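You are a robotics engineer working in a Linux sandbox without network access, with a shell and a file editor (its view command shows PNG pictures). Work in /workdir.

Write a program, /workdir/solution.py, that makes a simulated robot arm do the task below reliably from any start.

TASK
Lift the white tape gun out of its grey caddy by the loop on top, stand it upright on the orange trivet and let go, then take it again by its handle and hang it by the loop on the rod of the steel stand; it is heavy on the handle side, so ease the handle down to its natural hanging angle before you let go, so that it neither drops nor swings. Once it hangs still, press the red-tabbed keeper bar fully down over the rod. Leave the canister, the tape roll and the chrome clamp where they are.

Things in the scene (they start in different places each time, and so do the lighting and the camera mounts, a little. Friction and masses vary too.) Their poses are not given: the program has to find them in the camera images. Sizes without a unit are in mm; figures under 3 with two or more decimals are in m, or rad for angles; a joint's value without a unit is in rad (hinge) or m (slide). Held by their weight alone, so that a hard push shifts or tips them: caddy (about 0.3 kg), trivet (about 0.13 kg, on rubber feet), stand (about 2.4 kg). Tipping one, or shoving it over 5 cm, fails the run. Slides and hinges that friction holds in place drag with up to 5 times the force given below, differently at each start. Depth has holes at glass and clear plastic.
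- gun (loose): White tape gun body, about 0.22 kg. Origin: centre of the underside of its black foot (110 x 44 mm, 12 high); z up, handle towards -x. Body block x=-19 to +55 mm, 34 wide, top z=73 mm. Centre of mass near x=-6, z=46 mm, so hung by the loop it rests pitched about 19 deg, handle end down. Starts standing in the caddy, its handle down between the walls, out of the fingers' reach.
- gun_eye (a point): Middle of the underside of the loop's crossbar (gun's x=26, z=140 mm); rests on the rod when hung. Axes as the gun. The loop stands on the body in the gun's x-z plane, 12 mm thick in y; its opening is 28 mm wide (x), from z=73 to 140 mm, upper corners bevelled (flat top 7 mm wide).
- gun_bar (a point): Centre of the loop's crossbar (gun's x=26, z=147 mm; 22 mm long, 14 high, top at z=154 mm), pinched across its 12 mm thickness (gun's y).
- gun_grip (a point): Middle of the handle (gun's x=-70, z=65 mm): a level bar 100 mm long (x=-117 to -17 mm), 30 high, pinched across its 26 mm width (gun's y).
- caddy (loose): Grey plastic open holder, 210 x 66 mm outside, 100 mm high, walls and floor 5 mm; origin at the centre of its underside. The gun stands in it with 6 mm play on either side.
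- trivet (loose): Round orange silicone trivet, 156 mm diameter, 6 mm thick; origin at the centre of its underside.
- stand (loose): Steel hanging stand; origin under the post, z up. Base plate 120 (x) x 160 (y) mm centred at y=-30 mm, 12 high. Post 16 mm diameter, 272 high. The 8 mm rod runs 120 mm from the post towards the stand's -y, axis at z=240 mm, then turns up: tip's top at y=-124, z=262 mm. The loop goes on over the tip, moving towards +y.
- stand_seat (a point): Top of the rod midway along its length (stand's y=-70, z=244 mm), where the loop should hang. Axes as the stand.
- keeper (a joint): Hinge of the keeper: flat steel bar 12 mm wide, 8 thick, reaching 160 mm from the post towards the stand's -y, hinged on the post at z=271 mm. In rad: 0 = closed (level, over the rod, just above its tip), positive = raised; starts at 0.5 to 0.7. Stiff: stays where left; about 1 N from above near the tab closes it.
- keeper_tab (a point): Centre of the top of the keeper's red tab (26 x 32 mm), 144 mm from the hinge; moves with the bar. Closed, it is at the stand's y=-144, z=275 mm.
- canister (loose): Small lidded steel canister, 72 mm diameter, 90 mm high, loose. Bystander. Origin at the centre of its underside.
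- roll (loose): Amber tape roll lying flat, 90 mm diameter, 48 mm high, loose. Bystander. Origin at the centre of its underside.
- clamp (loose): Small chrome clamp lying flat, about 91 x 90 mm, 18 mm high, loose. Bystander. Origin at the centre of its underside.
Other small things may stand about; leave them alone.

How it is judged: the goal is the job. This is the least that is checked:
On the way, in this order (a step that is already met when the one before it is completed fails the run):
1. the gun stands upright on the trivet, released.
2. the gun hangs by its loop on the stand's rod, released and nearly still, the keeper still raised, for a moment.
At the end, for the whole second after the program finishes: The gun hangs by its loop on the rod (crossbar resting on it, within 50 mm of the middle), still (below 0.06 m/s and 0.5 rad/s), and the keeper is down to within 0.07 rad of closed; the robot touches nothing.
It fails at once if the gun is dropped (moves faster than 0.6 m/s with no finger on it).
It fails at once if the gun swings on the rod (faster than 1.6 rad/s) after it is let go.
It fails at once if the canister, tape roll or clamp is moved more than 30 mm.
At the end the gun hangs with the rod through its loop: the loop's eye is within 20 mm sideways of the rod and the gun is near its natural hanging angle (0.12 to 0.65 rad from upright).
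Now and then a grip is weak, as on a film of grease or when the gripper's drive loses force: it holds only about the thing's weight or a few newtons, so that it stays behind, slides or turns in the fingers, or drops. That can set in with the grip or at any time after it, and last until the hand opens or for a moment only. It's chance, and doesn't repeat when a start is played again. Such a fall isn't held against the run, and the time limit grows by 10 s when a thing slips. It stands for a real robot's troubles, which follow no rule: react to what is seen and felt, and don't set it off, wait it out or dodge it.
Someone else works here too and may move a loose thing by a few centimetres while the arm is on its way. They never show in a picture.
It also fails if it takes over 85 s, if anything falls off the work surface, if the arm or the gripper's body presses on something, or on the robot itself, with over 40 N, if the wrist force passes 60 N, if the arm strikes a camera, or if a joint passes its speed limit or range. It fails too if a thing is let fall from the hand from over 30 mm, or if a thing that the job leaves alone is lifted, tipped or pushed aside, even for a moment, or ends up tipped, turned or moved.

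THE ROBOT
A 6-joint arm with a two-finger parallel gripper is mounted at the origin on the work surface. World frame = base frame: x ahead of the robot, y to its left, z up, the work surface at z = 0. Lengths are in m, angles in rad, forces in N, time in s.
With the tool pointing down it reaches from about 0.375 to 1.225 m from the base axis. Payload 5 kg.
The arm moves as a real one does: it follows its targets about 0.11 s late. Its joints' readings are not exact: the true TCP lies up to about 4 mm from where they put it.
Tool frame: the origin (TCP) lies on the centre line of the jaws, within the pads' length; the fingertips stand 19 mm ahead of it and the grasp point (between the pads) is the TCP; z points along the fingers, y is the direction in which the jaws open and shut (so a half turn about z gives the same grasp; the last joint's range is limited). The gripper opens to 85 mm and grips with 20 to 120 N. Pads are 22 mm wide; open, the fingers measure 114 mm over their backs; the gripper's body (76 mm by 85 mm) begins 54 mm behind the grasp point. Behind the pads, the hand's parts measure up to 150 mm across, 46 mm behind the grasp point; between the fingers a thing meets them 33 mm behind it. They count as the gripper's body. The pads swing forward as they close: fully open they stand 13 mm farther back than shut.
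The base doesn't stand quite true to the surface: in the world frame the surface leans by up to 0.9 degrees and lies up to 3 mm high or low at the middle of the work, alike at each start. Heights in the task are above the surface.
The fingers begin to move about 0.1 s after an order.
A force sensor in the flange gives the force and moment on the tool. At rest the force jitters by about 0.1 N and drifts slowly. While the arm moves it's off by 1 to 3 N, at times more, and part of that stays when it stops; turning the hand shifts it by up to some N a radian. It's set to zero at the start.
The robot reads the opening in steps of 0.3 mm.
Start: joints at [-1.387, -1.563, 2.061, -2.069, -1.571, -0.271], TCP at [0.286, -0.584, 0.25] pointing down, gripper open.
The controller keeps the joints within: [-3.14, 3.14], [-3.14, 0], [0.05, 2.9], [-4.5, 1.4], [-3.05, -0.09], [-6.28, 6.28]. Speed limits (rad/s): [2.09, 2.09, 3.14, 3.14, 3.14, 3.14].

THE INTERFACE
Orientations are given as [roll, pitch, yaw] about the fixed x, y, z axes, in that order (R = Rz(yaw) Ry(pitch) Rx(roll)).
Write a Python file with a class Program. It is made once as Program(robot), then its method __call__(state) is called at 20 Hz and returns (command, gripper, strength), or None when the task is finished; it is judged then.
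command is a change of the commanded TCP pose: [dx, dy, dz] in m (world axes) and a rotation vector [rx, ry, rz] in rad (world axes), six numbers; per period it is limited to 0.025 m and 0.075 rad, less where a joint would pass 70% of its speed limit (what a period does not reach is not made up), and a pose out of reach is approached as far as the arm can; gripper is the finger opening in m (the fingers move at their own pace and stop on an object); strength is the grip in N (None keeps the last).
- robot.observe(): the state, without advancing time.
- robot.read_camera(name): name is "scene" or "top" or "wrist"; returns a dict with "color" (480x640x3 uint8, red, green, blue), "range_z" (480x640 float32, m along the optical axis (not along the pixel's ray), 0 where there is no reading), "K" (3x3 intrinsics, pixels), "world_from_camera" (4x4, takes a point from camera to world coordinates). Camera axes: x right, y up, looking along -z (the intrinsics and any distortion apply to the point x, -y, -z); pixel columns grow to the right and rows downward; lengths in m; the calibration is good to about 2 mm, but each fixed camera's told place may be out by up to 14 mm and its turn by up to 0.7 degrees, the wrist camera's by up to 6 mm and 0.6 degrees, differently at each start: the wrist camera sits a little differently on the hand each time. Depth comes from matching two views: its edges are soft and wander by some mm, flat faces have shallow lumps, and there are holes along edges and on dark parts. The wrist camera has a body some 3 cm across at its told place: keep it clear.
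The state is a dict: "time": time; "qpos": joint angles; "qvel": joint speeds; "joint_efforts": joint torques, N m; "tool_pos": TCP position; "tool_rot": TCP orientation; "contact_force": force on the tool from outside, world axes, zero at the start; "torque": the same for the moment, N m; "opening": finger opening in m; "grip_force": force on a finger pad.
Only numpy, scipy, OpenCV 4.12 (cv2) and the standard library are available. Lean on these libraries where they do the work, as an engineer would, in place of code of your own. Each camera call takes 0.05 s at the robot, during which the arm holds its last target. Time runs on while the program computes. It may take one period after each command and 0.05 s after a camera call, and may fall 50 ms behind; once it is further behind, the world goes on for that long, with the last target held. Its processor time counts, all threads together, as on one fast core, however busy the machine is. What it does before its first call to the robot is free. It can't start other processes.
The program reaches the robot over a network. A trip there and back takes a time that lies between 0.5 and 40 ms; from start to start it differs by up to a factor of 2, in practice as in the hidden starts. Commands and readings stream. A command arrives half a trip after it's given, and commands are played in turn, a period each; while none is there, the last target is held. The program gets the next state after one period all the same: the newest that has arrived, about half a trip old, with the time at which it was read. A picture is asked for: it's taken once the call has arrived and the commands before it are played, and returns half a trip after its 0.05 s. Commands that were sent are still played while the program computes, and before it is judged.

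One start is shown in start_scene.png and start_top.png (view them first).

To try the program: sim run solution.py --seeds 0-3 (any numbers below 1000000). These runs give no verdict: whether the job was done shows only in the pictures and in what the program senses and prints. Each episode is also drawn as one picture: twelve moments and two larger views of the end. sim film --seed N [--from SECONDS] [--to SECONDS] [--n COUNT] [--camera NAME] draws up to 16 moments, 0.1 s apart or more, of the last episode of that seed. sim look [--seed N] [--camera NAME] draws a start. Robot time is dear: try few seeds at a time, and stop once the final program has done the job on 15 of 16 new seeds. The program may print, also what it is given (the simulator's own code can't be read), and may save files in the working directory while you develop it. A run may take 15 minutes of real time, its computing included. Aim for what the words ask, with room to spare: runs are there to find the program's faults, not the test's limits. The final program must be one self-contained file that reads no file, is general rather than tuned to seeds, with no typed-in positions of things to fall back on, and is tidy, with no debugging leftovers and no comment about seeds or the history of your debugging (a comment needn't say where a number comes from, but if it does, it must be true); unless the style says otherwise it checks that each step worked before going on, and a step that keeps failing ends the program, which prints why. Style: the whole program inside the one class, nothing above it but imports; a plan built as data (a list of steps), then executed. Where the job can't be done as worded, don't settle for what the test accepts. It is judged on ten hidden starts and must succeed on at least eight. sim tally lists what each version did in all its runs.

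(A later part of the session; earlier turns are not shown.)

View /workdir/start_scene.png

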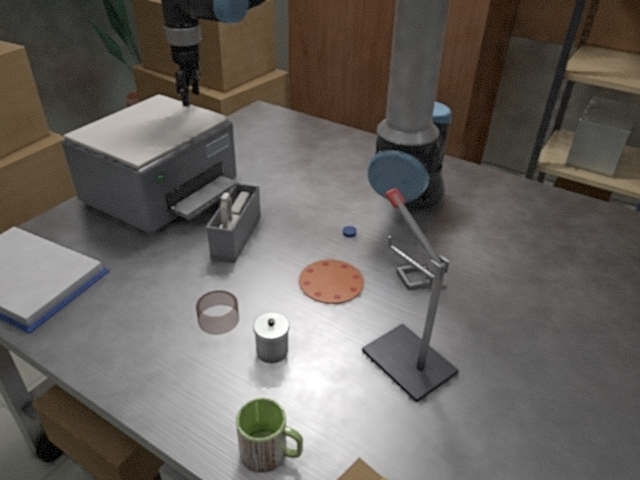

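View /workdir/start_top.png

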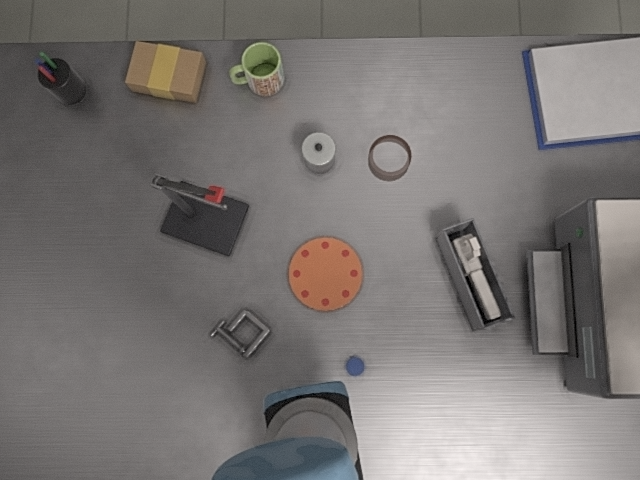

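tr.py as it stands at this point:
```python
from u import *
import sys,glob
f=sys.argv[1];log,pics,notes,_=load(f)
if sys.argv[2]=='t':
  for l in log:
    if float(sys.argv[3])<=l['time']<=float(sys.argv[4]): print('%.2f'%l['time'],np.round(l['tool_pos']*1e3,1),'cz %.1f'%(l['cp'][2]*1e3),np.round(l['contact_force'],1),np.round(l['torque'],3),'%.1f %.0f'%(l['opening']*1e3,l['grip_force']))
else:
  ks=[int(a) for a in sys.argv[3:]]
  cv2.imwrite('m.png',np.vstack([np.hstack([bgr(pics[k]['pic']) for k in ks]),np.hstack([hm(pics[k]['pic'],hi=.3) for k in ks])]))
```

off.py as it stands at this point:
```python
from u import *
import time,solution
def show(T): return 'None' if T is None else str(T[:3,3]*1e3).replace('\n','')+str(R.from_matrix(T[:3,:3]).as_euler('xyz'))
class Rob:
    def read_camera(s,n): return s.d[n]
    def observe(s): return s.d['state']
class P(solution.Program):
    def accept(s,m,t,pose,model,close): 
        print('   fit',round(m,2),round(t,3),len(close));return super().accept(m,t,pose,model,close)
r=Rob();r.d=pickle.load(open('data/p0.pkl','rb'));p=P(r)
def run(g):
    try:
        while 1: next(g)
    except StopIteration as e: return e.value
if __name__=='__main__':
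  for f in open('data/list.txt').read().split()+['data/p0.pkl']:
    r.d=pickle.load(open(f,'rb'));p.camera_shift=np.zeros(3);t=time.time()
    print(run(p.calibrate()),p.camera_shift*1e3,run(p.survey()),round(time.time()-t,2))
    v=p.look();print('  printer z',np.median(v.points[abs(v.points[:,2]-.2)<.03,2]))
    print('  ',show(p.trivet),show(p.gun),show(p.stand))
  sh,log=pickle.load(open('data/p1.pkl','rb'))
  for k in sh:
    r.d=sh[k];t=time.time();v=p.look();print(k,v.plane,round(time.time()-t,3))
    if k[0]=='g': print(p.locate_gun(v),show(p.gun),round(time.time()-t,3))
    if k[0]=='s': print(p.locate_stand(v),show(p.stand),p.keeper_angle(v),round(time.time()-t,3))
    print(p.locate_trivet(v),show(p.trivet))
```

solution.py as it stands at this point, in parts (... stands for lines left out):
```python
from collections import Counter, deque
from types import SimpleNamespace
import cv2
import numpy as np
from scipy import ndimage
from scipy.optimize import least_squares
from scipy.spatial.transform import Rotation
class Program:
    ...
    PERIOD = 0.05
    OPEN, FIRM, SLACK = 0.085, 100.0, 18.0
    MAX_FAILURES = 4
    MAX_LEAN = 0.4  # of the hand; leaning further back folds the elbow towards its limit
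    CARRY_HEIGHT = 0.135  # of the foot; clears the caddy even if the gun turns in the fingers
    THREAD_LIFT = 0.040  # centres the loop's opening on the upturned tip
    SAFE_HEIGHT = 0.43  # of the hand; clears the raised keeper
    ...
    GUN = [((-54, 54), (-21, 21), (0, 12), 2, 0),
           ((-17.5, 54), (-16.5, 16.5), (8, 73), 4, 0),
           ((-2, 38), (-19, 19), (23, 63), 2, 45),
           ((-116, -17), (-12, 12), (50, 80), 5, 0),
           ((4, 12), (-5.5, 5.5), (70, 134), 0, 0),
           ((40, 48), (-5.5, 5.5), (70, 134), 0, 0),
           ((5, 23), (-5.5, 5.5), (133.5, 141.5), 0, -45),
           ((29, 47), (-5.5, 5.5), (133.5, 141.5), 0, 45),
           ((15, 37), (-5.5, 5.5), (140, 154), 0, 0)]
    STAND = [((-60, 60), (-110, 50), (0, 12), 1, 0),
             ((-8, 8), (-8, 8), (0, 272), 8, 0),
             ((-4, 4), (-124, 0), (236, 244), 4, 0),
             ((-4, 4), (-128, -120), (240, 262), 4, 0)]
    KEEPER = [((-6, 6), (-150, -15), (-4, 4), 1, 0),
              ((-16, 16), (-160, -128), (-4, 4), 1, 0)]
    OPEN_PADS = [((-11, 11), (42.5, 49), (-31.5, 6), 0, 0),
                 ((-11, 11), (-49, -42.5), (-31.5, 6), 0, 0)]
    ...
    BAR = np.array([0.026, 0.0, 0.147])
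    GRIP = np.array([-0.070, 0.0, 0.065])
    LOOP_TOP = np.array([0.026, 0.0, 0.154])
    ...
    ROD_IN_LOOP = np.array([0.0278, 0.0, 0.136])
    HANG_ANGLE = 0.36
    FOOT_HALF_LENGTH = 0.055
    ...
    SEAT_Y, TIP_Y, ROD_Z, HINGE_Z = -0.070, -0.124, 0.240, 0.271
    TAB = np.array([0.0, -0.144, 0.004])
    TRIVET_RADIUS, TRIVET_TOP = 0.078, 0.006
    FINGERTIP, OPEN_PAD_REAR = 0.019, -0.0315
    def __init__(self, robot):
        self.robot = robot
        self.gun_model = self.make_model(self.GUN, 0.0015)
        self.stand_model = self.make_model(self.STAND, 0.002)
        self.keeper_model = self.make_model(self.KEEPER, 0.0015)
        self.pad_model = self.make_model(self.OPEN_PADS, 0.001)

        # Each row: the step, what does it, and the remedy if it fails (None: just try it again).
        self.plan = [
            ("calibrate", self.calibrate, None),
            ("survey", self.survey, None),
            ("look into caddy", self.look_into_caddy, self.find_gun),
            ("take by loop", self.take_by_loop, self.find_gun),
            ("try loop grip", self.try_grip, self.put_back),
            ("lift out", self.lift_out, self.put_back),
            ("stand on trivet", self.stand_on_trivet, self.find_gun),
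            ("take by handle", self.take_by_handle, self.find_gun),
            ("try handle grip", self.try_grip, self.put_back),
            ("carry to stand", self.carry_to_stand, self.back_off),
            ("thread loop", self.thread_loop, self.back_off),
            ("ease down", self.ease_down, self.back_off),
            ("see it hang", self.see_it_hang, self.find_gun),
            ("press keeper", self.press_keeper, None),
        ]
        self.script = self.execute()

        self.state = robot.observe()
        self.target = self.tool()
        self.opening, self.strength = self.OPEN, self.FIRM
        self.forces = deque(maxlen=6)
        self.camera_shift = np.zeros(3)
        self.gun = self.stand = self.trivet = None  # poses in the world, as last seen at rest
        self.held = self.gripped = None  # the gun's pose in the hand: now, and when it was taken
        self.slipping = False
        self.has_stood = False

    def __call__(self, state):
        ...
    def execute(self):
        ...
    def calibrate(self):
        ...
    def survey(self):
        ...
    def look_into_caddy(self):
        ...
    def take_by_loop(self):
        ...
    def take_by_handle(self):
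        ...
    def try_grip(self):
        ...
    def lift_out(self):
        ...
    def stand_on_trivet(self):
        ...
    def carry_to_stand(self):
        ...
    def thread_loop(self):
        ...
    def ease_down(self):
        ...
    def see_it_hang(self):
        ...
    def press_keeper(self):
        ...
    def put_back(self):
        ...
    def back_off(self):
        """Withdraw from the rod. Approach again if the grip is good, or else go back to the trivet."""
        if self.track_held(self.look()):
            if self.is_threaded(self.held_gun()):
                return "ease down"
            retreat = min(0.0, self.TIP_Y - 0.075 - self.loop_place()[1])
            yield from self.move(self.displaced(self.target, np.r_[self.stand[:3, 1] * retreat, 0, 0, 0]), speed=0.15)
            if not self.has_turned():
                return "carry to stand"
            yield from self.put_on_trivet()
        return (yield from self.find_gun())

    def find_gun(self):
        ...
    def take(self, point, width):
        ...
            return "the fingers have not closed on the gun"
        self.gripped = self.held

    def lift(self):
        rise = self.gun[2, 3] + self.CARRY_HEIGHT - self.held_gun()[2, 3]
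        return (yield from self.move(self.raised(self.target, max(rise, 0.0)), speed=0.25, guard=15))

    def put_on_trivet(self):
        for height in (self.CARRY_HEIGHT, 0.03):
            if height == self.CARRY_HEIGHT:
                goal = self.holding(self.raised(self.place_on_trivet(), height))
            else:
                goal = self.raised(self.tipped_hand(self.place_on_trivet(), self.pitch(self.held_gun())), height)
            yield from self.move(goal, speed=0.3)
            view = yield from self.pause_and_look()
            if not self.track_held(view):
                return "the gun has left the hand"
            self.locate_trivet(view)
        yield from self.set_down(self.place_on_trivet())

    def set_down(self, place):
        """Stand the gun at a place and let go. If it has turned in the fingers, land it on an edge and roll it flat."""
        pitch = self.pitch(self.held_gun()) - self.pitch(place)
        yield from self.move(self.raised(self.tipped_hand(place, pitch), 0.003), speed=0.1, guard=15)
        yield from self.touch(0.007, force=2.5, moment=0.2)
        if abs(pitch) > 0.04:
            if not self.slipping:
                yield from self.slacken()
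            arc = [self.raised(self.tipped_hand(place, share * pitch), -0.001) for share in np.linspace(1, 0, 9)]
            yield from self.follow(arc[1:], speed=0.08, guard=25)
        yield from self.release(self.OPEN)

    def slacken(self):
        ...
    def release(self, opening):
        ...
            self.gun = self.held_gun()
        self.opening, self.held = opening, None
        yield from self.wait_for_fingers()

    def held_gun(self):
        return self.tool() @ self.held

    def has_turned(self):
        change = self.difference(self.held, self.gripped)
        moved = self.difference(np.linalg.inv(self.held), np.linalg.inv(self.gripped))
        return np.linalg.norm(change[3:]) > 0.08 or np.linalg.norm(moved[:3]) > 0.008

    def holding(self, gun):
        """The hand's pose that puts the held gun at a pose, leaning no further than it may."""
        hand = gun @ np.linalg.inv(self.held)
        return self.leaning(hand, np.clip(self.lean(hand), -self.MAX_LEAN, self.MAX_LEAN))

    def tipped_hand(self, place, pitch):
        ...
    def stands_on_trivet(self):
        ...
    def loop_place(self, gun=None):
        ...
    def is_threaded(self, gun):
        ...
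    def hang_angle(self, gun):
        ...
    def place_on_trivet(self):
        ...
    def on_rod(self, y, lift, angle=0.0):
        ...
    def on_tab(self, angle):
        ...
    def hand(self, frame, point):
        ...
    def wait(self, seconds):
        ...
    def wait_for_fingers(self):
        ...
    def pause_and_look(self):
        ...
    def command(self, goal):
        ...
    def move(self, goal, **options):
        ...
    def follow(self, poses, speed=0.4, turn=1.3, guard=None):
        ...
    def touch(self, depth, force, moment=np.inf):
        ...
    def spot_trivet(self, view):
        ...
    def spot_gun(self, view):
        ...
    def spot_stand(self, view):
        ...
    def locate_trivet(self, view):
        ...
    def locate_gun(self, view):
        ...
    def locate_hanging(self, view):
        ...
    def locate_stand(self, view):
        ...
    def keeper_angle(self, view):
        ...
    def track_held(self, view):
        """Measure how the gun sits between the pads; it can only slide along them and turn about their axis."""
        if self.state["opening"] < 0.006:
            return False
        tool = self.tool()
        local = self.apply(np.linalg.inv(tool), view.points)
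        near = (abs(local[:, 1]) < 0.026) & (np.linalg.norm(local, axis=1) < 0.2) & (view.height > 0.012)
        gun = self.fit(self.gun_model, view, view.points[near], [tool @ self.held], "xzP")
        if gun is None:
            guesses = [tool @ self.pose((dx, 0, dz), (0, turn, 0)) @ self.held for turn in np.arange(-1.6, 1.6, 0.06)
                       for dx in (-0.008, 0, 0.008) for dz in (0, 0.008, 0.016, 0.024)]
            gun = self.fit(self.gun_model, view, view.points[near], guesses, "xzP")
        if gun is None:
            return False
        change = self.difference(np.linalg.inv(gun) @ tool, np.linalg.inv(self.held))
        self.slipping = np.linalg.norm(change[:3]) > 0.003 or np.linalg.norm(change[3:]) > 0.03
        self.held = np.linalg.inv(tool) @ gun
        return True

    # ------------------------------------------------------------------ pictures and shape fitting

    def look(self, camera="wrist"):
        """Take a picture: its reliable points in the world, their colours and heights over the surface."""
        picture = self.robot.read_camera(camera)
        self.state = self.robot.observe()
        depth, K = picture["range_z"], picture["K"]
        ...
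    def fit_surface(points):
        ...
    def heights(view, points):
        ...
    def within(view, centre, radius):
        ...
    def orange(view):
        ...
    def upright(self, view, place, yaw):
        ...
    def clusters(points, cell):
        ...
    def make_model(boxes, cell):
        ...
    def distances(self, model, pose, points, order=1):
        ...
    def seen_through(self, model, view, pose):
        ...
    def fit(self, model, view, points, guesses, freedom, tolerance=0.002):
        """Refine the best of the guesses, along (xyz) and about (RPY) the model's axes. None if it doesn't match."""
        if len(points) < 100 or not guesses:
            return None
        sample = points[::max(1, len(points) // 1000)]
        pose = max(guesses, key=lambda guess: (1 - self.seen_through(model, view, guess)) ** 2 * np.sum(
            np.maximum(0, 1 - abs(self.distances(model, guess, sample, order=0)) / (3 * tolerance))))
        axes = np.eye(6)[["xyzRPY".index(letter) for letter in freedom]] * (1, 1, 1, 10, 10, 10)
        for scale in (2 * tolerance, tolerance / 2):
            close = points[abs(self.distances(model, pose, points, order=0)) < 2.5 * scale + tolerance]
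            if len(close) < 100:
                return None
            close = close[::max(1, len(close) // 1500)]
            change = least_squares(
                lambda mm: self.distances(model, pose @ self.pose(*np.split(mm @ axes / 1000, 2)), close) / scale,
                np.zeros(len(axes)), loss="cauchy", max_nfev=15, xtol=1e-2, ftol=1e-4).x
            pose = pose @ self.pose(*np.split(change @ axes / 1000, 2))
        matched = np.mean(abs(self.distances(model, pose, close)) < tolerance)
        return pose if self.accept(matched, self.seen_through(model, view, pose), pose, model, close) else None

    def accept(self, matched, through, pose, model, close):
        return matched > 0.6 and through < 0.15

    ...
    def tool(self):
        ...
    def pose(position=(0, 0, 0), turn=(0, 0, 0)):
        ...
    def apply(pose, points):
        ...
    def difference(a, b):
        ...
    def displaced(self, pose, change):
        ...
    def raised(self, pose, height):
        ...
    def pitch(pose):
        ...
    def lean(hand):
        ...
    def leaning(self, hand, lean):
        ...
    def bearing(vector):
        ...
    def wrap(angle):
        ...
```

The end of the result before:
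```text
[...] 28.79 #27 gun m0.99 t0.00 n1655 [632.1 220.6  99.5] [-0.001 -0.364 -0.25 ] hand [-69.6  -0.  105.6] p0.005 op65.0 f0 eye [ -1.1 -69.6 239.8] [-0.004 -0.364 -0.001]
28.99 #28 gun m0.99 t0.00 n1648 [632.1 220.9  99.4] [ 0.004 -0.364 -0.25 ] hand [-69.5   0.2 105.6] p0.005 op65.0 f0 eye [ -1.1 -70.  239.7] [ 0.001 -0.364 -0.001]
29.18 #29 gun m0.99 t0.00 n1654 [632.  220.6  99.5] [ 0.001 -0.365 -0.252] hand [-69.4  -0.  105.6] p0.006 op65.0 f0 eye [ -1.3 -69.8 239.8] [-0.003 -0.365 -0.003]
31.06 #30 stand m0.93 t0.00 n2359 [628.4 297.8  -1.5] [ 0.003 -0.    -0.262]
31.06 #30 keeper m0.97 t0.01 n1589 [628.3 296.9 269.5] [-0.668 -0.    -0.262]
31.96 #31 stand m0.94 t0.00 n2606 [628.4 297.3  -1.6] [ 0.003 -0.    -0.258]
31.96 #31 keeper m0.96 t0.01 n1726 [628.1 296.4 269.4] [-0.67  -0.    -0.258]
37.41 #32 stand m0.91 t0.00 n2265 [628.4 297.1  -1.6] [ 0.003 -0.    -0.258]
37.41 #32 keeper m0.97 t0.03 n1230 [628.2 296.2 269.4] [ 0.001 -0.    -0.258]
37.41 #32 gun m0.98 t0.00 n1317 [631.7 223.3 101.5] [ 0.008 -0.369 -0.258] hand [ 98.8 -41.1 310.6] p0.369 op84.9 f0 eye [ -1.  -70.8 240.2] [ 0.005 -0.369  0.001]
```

```bash
cd /workdir; python3 - <<'E'
s=open('solution.py').read()
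s=s.replace('''            arc = [self.raised(self.tipped_hand(place, share * pitch), -0.001) for share in np.linspace(1, 0, 9)]
''','''            arc = [self.raised(self.tipped_hand(place, angle), -0.0005)
                   for angle in np.linspace(pitch, np.copysign(0.025, pitch), 9)]
''')
open('solution.py','w').write(s)
E
cat > fault.sh <<'E'
# seed step delay duration squeeze_mm
cat > f_$1.py <<EOF

class Program(Program):
    def __init__(s,robot):
        super().__init__(robot);s.t0=None;s.over=False
        def wrap(f):
            def g():
                if s.t0 is None: s.t0=s.state['time']+$3;s.w=.026 if s.state['opening']>.02 else .012
                return (yield from f())
            return g
        s.plan[:]=[(n,wrap(f) if n=="$2" else f,r) for n,f,r in s.plan]
    def __call__(s,st):
        r=super().__call__(st)
        if r and s.t0 and not s.over and st['time']>=s.t0:
            if st['time']>s.t0+$4 or r[1]>s.w+.005: s.over=True;print('  fault over',st['time'])
            else: return r[0],max(r[1],s.w-$5/1000),r[2]
        return r
EOF
cat solution.py devtail.py f_$1.py > dev_$1.py; sim run dev_$1.py --seeds $1 | grep -vE "(calibrate|survey|caddy|1 run)"
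E
sh fault.sh 3 "carry to stand" 1.3 0.2 0.05;  sh fault.sh 4 "carry to stand" 1.3 99 0.13; sh fault.sh 6 "thread loop" 0.9 99 0.13
```

```text
seed 3: ran (52.13 s, 1.1 s of it while the program computed)
  peaks (forces smoothed over 0.04 s; joint_speed as a share of its limit): {'wrist_N': 9.42, 'joint_speed': 0.65}; upsets: ['trivet was moved 25 mm at 4.1 s']
  printed:
      5.2 s  take by loop: done
      5.9 s  try loop grip: done
      6.9 s  lift out: done
     12.7 s  stand on trivet: done
     15.7 s  take by handle: done
     16.4 s  try handle grip: done
      fault over 17.9167
     18.7 s  carry to stand: the gun has turned in the fingers
     29.8 s  take by handle: done
     30.5 s  try handle grip: done
     34.4 s  carry to stand: done
     36.7 s  thread loop: done
     41.3 s  ease down: done
     43.4 s  see it hang: done
     50.6 s  press keeper: done
    /workdir/data/run_333820.pkl max q3 2.74
seed 3 drawn, picture: /workdir/pics/film_38_3.png
seed 4: ran (38.25 s, 0.71 s of it while the program computed)
  peaks (forces smoothed over 0.04 s; joint_speed as a share of its limit): {'wrist_N': 11.01, 'joint_speed': 0.62}
  printed:
      5.3 s  take by loop: done
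      5.9 s  try loop grip: done
      7.0 s  lift out: done
     12.8 s  stand on trivet: done
     15.8 s  take by handle: done
     16.5 s  try handle grip: done
     20.4 s  carry to stand: done
     22.7 s  thread loop: done
      fault over 25.8417
     27.3 s  ease down: done
     29.4 s  see it hang: done
     36.8 s  press keeper: done
    /workdir/data/run_306014.pkl max q3 2.54
seed 4 drawn, picture: /workdir/pics/film_39_4.png
seed 6: ran (36.5 s, 0.72 s of it while the program computed)
  peaks (forces smoothed over 0.04 s; joint_speed as a share of its limit): {'wrist_N': 9.76, 'joint_speed': 0.67}
  printed:
      5.3 s  take by loop: done
      6.0 s  try loop grip: done
      7.1 s  lift out: done
     12.9 s  stand on trivet: done
     16.0 s  take by handle: done
     16.7 s  try handle grip: done
     20.6 s  carry to stand: done
     23.0 s  thread loop: done
      fault over 24.5417
     26.0 s  ease down: done
     28.1 s  see it hang: done
     35.0 s  press keeper: done
    /workdir/data/run_341058.pkl max q3 2.56
seed 6 drawn, picture: /workdir/pics/film_40_6.png
```

```bash
cd /workdir; cat > nt.sh <<'E'
grep -E " gun " data/run_$1.txt | awk -v a=$2 -v b=$3 '$1>=a && $1<=b' | sed -E 's/ n[0-9]+ / /; s/  +/ /g'
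E
sh nt.sh 333820 16 28; echo; sh nt.sh 306014 16 28; echo; sh nt.sh 341058 20 27; python3 tr.py 306014 t 17.5 19 | awk 'NR%3==0'
```

```text
16.40 #14 gun m0.96 t0.00 [505.7 -7.6 25.1] [-0.005 -0.004 0.488] hand [-70.1 -0. 65.3] p0.004 op24.8 f98 eye [-151.5 -246.7 155.6] [ 0.009 -0.011 0.295]
17.47 #15 gun m0.96 t0.00 [505.7 -7.6 140.2] [-0.006 -0.003 0.488] hand [-70.1 0. 65.3] p0.003 op24.8 f98 eye [-151.7 -248.5 270.6] [ 0.009 -0.01 0.295]
18.73 #16 gun m0.79 t0.11 [646.1 77.3 159.9] [-0.016 0.012 0.193] hand [-75.3 -0. 52.9] p-0.006 op24.8 f98 eye [ 11.8 -199.7 295.5] [-0.008 0.013 0.019]
18.90 #17 gun m0.59 t0.20 [653.1 78.9 175.3] [-0.016 -0.07 0.194] hand [-78.9 0. 44.1] p0.076 op24.8 f98 eye [ 7.7 -199.7 312.9] [-0.009 -0.069 0.02 ]
18.90 #17 gun m0.71 t0.13 [588.6 65.4 122.5] [-0.021 0.704 0.18 ] hand [-71.2 0. 59.3] p-0.698 op24.8 f98 eye [ 32.7 -200.1 208.1] [-0.011 0.705 0.012]
20.57 #18 gun m0.88 t0.00 [480.8 -20.5 111.1] [-0.006 0.352 0.483] hand [-71.3 -0. 69. ] p-0.751 op24.8 f98 eye [-128.2 -246.8 228.9] [0.002 0.35 0.312]
21.38 #19 gun m0.93 t0.00 [509.6 -5.1 55.2] [-0.003 0.348 0.486] hand [-71.2 -0. 69.2] p-0.748 op24.8 f98 eye [ -97.5 -236.5 173.4] [0.005 0.347 0.315]
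27.01 #20 gun m0.99 t0.00 [506.4 -7.2 6.7] [-0.005 -0.002 0.475] hand [-68.7 -2.1 253.4] p0.001 op84.9 f0 eye [-143.9 -251.6 142.4] [ 0.002 -0.003 0.302]

16.50 #14 gun m0.96 t0.00 [529.4 2.5 25. ] [-0.003 -0.001 0.514] hand [-70.1 0. 65.3] p0.001 op24.8 f98 eye [-164.4 -215.8 173.9] [ 0.002 -0.005 0.122]
17.57 #15 gun m0.96 t0.00 [529.5 2.5 140.3] [-0.003 -0. 0.514] hand [-70.3 0. 65.3] p-0.000 op24.8 f98 eye [-164.6 -216.4 289.2] [ 0.002 -0.004 0.122]
18.82 #16 gun m0.97 t0.00 [672.6 83.9 130.5] [-0.005 0.005 0.392] hand [-70.1 0. 65.1] p-0.001 op25.8 f13 eye [ 5.5 -198. 266.4] [-0.001 0.005 0.043]
19.65 #17 gun m0.96 t0.00 [654. 120.2 143.6] [-0.004 -0. 0.35 ] hand [-70.1 0. 65.1] p-0.001 op25.8 f13 eye [ -0.1 -159. 279.9] [ 0. -0. 0.001]
20.38 #18 gun m0.96 t0.00 [647.9 136.1 143.3] [-0.005 0.001 0.348] hand [-70. 0. 65.1] p-0.001 op25.8 f13 eye [ -0.5 -141.7 279.9] [ 0. 0.001 -0.003]
21.55 #19 gun m0.97 t0.00 [633.5 176.2 143. ] [-0.005 0.002 0.352] hand [-70.1 0. 65.1] p-0.002 op25.8 f13 eye [ 1. -98.7 279.9] [0. 0.001 0.01 ]
22.73 #20 gun m0.97 t0.00 [623. 203.1 112.8] [-0.005 0. 0.342] hand [-70.1 0. 65.1] p-0.001 op25.8 f13 eye [ -0.1 -69.8 250. ] [ 0.001 -0.001 0. ]
25.91 #21 gun m0.96 t0.00 [669.6 219.6 100.4] [-0.006 -0.359 0.343] hand [-70.1 0. 65.1] p-0.001 op25.8 f14 eye [ -1.5 -70.4 239.6] [-0. -0.36 -0.007]
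27.53 #22 gun m1.00 t0.00 [669.6 220. 100.1] [-0.009 -0.356 0.348] hand [-70.2 -0.3 105.3] p-0.004 op65.0 f0 eye [ -1. -69.6 239.4] [-0.003 -0.357 -0.002]
27.65 #23 gun m1.00 t0.00 [669.6 219.8 100.1] [-0.011 -0.355 0.349] hand [-70.1 -0.3 105.3] p-0.005 op65.0 f0 eye [ -1. -69.5 239.4] [-0.006 -0.357 -0.001]
27.77 #24 gun m0.99 t0.00 [669.4 220.2 99.9] [-0.005 -0.353 0.349] hand [-70.3 -0. 105.3] p-0.007 op65.0 f0 eye [ -0.7 -69.9 239.3] [ 0.001 -0.354 -0.001]
27.88 #25 gun m1.00 t0.00 [669.5 220.2 100. ] [-0.006 -0.354 0.349] hand [-70.3 -0.1 105.3] p-0.006 op65.0 f0 eye [ -0.8 -69.9 239.4] [ 0. -0.356 -0.002]
28.00 #26 gun m1.00 t0.00 [669.4 220.5 100.1] [-0.002 -0.355 0.348] hand [-70.3 -0. 105.3] p-0.005 op65.0 f0 eye [ -0.9 -70.2 239.4] [ 0.004 -0.356 -0.003]

20.61 #18 gun m0.95 t0.00 [655.4 109.8 142.9] [-0.006 -0.001 0.24 ] hand [-70. 0. 65.3] p0.001 op24.8 f98 eye [ 0.8 -142.2 279.9] [ 0. -0. 0.008]
21.79 #19 gun m0.96 t0.00 [644. 151.7 142.4] [-0.006 0.006 0.232] hand [-70. 0. 65.1] p-0.004 op25.8 f8 eye [ 0.5 -98.8 279.6] [0.001 0.006 0.002]
22.98 #20 gun m0.96 t0.00 [630.9 178. 105.5] [-0.007 0.091 0.23 ] hand [-69.3 0. 65.9] p-0.095 op25.8 f8 eye [ 4.5 -69.1 240.1] [ 0. 0.091 -0.012]
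24.62 #21 gun m0.97 t0.00 [686.3 191.1 100. ] [-0.007 -0.344 0.245] hand [-69.4 0. 65.9] p-0.056 op25.8 f8 eye [ 0.1 -69.6 239.8] [-0.002 -0.345 -0.004]
26.26 #22 gun m0.99 t0.00 [687.6 192.5 100.2] [-0.004 -0.367 0.251] hand [-70.8 -0.1 107.8] p-0.033 op65.0 f0 eye [ -1.3 -69.1 239.5] [ 0.002 -0.368 0.002]
26.38 #23 gun m1.00 t0.00 [688.3 193.3 100.2] [-0.005 -0.371 0.252] hand [-71.2 -0.6 108.4] p-0.029 op65.0 f0 eye [ -1. -68.5 239.5] [ 0.001 -0.372 0.003]
26.51 #24 gun m0.99 t0.00 [687.3 192.8 100.1] [-0.009 -0.365 0.254] hand [-70.8 -0.6 107.7] p-0.035 op65.0 f0 eye [ -1.3 -68.2 239.5] [-0.003 -0.366 0.005]
26.64 #25 gun m0.99 t0.00 [686.3 192.3 99.9] [-0.008 -0.357 0.252] hand [-70.6 -0.5 106.9] p-0.043 op65.0 f0 eye [ -1.2 -68.5 239.5] [-0.002 -0.357 0.004]
26.77 #26 gun m1.00 t0.00 [686.8 193.2 100.1] [-0.01 -0.361 0.259] hand [-70.8 -0.7 107.3] p-0.039 op65.0 f0 eye [ -1.2 -67.7 239.6] [-0.004 -0.362 0.01 ]
26.89 #27 gun m0.99 t0.00 [688. 192.4 100.2] [-0.007 -0.368 0.249] hand [-70.9 -0.4 108. ] p-0.032 op65.0 f0 eye [ -1.2 -68.9 239.5] [-0.001 -0.369 0. ]
17.67 [468.2 -31.7 205.6] cz 205.4 [ 1.8  7.3 -2.6] [0.118 0.135 0.019] 24.8 98
17.82 [473.6 -28.3 205.2] cz 203.7 [-0.7  5.3 -1.3] [0.012 0.329 0.019] 24.8 98
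17.97 [494.9 -15.  203.9] cz 201.6 [ 0.8  7.1 -2. ] [0.096 0.184 0.018] 25.8 19
18.12 [523.9   3.5 202. ] cz 199.6 [ 3.9  7.3 -1.6] [0.166 0.083 0.018] 25.8 13
18.27 [553.9  22.6 199.9] cz 197.5 [ 0.9  6.3 -3.7] [0.176 0.101 0.038] 25.8 13
18.42 [583.2  41.4 197.8] cz 196.2 [ 1.2  6.  -1.6] [ 0.257 -0.034  0.027] 25.8 13
18.57 [603.   54.2 196.3] cz 196.1 [ 1.8  8.1 -2.5] [ 0.321 -0.119  0.04 ] 25.8 13
18.72 [607.6  57.3 195.9] cz 196.1 [ 1.4  7.6 -2.1] [0.211 0.057 0.034] 25.8 13
18.98 [607.9  57.6 195.9] cz 197.9 [ 1.4  6.7 -2. ] [0.152 0.066 0.031] 25.8 13
```

```bash
cd /workdir; python3 - <<'E'
s=open('solution.py').read()
a=s.index("        local = self.apply(np.linalg.inv(tool), view.points)");b=s.index("    # ------------------------------------------------------------------ pictures")
s=s[:a]+'''        x, y, z = self.apply(np.linalg.inv(tool), view.points).T
        fingers = (abs(y) > self.state["opening"] / 2 - 0.001) & (abs(x) < 0.02) & (z < 0.022)
        points = view.points[(abs(y) < 0.026) & (np.hypot(x, z) < 0.2) & (view.height > 0.012) & ~fingers]
        before = tool @ self.held
        gun = self.fit(self.gun_model, view, points, [before], "xzP")
        if gun is None or self.has_shifted(np.linalg.inv(tool) @ gun, self.held, 0.002, 0.02):
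            guesses = [tool @ self.pose((dx, 0, dz), (0, turn, 0)) @ self.held for turn in np.arange(-1.6, 1.6, 0.05)
                       for dx in (-0.006, 0, 0.006) for dz in np.arange(-0.005, 0.026, 0.005)]
            gun = self.fit(self.gun_model, view, points, guesses + ([] if gun is None else [gun]), "xzP")
        if gun is None:
            return False
        held = np.linalg.inv(tool) @ gun
        self.slipping = self.has_shifted(held, self.held, 0.003, 0.03)
        self.held = held
        return True

'''+s[b:]
a=s.index("    def has_turned");b=s.index("    def holding")
s=s[:a]+'''    def has_shifted(self, held, before, distance, angle):
        change = self.difference(np.linalg.inv(held), np.linalg.inv(before))
        return np.linalg.norm(change[:3]) > distance or np.linalg.norm(change[3:]) > angle

    def has_turned(self):
        return self.has_shifted(self.held, self.gripped, 0.008, 0.08)

'''+s[b:]
a=s.index("    def put_on_trivet");b=s.index("    def set_down")
s=s[:a]+'''    def put_on_trivet(self):
        """Go over the trivet, then down. Leaning to level the gun also shows whether it is still slipping."""
        for lowering in (False, True):
            pitch, lean = self.pitch(self.held_gun()), self.lean(self.target)
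            turn = np.clip(lean - pitch, -0.15, self.MAX_LEAN) - lean if lowering else 0.0
            goal = self.leaning(self.tipped_hand(self.place_on_trivet(), pitch + turn), lean + turn)
            yield from self.move(self.raised(goal, 0.03 if lowering else (self.target - goal)[2, 3]), speed=0.3)
            view = yield from self.pause_and_look()
            if not self.track_held(view):
                return "the gun has left the hand"
            self.locate_trivet(view)
        yield from self.set_down(self.place_on_trivet())

'''+s[b:]
s=s.replace("for scale in (2 * tolerance, tolerance / 2):","for scale in (2 * tolerance, tolerance, tolerance / 2):")
s=s.replace("matched > 0.6 and through < 0.15","matched > 0.7 and through < 0.15")
open('solution.py','w').write(s)
E
cat > t3.py <<'E'
from off import *
log,pics,notes,p.camera_shift=load(333820)
for k in (15,16,17,18,19):
    q=pics[k];r.d={'wrist':q['pic'],'state':q['state']};v=p.look();p.held=pics[15]['held'];t=time.time()
    print(k,p.track_held(v),show(np.linalg.inv(p.held)),time.time()-t)
E
python3 t3.py
sh fault.sh 7 "lift out" 0.5 99 -0.3;  sh fault.sh 8 "stand on trivet" 0.55 99 -0.3; sh fault.sh 9 "carry to stand" 0.4 99 0.03;  sh fault.sh 10 "carry to stand" 1.4 99 0.03
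```

```text
   fit 1.0 0.0 1876
15 True [-70.1035   0.      65.3253][-3.1416 -0.0034 -3.1416] 0.030112504959106445
   fit 0.62 0.121 2730
   fit 1.0 0.0 1597
16 True [-71.1624  -0.      69.3714][-3.1416  0.7422 -3.1416] 0.4568519592285156
   fit 0.61 0.115 2708
   fit 1.0 0.0 1624
17 True [-71.2276  -0.      69.28  ][-3.1416  0.745  -3.1416] 0.4506700038909912
   fit 0.62 0.176 2691
   fit 1.0 0.0 1594
18 True [-71.2429  -0.      69.2782][3.1416 0.7456 3.1416] 0.43788743019104004
   fit 0.62 0.142 2665
   fit 1.0 0.0 1604
19 True [-71.1664  -0.      69.2847][3.1416 0.7471 3.1416] 0.4410274028778076
seed 7: ran (44.54 s, 1.51 s of it while the program computed)
  peaks (forces smoothed over 0.04 s; joint_speed as a share of its limit): {'wrist_N': 11.3, 'joint_speed': 0.66}
  printed:
      5.3 s  take by loop: done
      6.0 s  try loop grip: done
      7.0 s  lift out: the gun has left the hand
      fault over 6.9833
     11.6 s  take by loop: done
     12.2 s  try loop grip: done
     13.3 s  lift out: done
     18.9 s  stand on trivet: done
     21.9 s  take by handle: done
     22.6 s  try handle grip: done
     26.3 s  carry to stand: done
     28.7 s  thread loop: done
     33.2 s  ease down: done
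     35.7 s  see it hang: done
     43.1 s  press keeper: done
    /workdir/data/run_298141.pkl max q3 2.55
seed 7 drawn, picture: /workdir/pics/film_41_7.png
seed 8: ran (12.29 s, 0.48 s of it while the program computed)
  peaks (forces smoothed over 0.04 s; joint_speed as a share of its limit): {'wrist_N': 4.21, 'joint_speed': 0.58}
  printed:
      5.1 s  take by loop: done
      5.7 s  try loop grip: done
      6.8 s  lift out: done
      8.1 s  stand on trivet: the gun has left the hand
      fault over 8.0667
    Giving up: the gun is not found anywhere the hand can take it.
    /workdir/data/run_339240.pkl max q3 2.28
seed 8 drawn, picture: /workdir/pics/film_42_8.png
seed 9: ran (22.35 s, 1.25 s of it while the program computed)
  peaks (forces smoothed over 0.04 s; joint_speed as a share of its limit): {'wrist_N': 6.04, 'joint_speed': 0.57}; upsets: ['trivet was moved 22 mm at 9.0 s']
  printed:
      4.8 s  take by loop: done
      5.5 s  try loop grip: done
      6.6 s  lift out: done
     12.8 s  stand on trivet: done
     15.8 s  take by handle: done
     16.5 s  try handle grip: done
     17.6 s  carry to stand: the gun has left the hand
      fault over 17.4833
    Giving up: the gun is not found anywhere the hand can take it.
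    /workdir/data/run_322877.pkl max q3 2.68
seed 9 drawn, picture: /workdir/pics/film_43_9.png
seed 10: ran (23.76 s, 1.19 s of it while the program computed)
  peaks (forces smoothed over 0.04 s; joint_speed as a share of its limit): {'wrist_N': 6.17, 'joint_speed': 0.52}
  printed:
      5.4 s  take by loop: done
      6.1 s  try loop grip: done
      7.2 s  lift out: done
     13.1 s  stand on trivet: done
     16.1 s  take by handle: done
     16.8 s  try handle grip: done
     19.1 s  carry to stand: the gun has left the hand
      fault over 19.025
    Giving up: the gun is not found anywhere the hand can take it.
    /workdir/data/run_344850.pkl max q3 2.6
seed 10 drawn, picture: /workdir/pics/film_44_10.png
```

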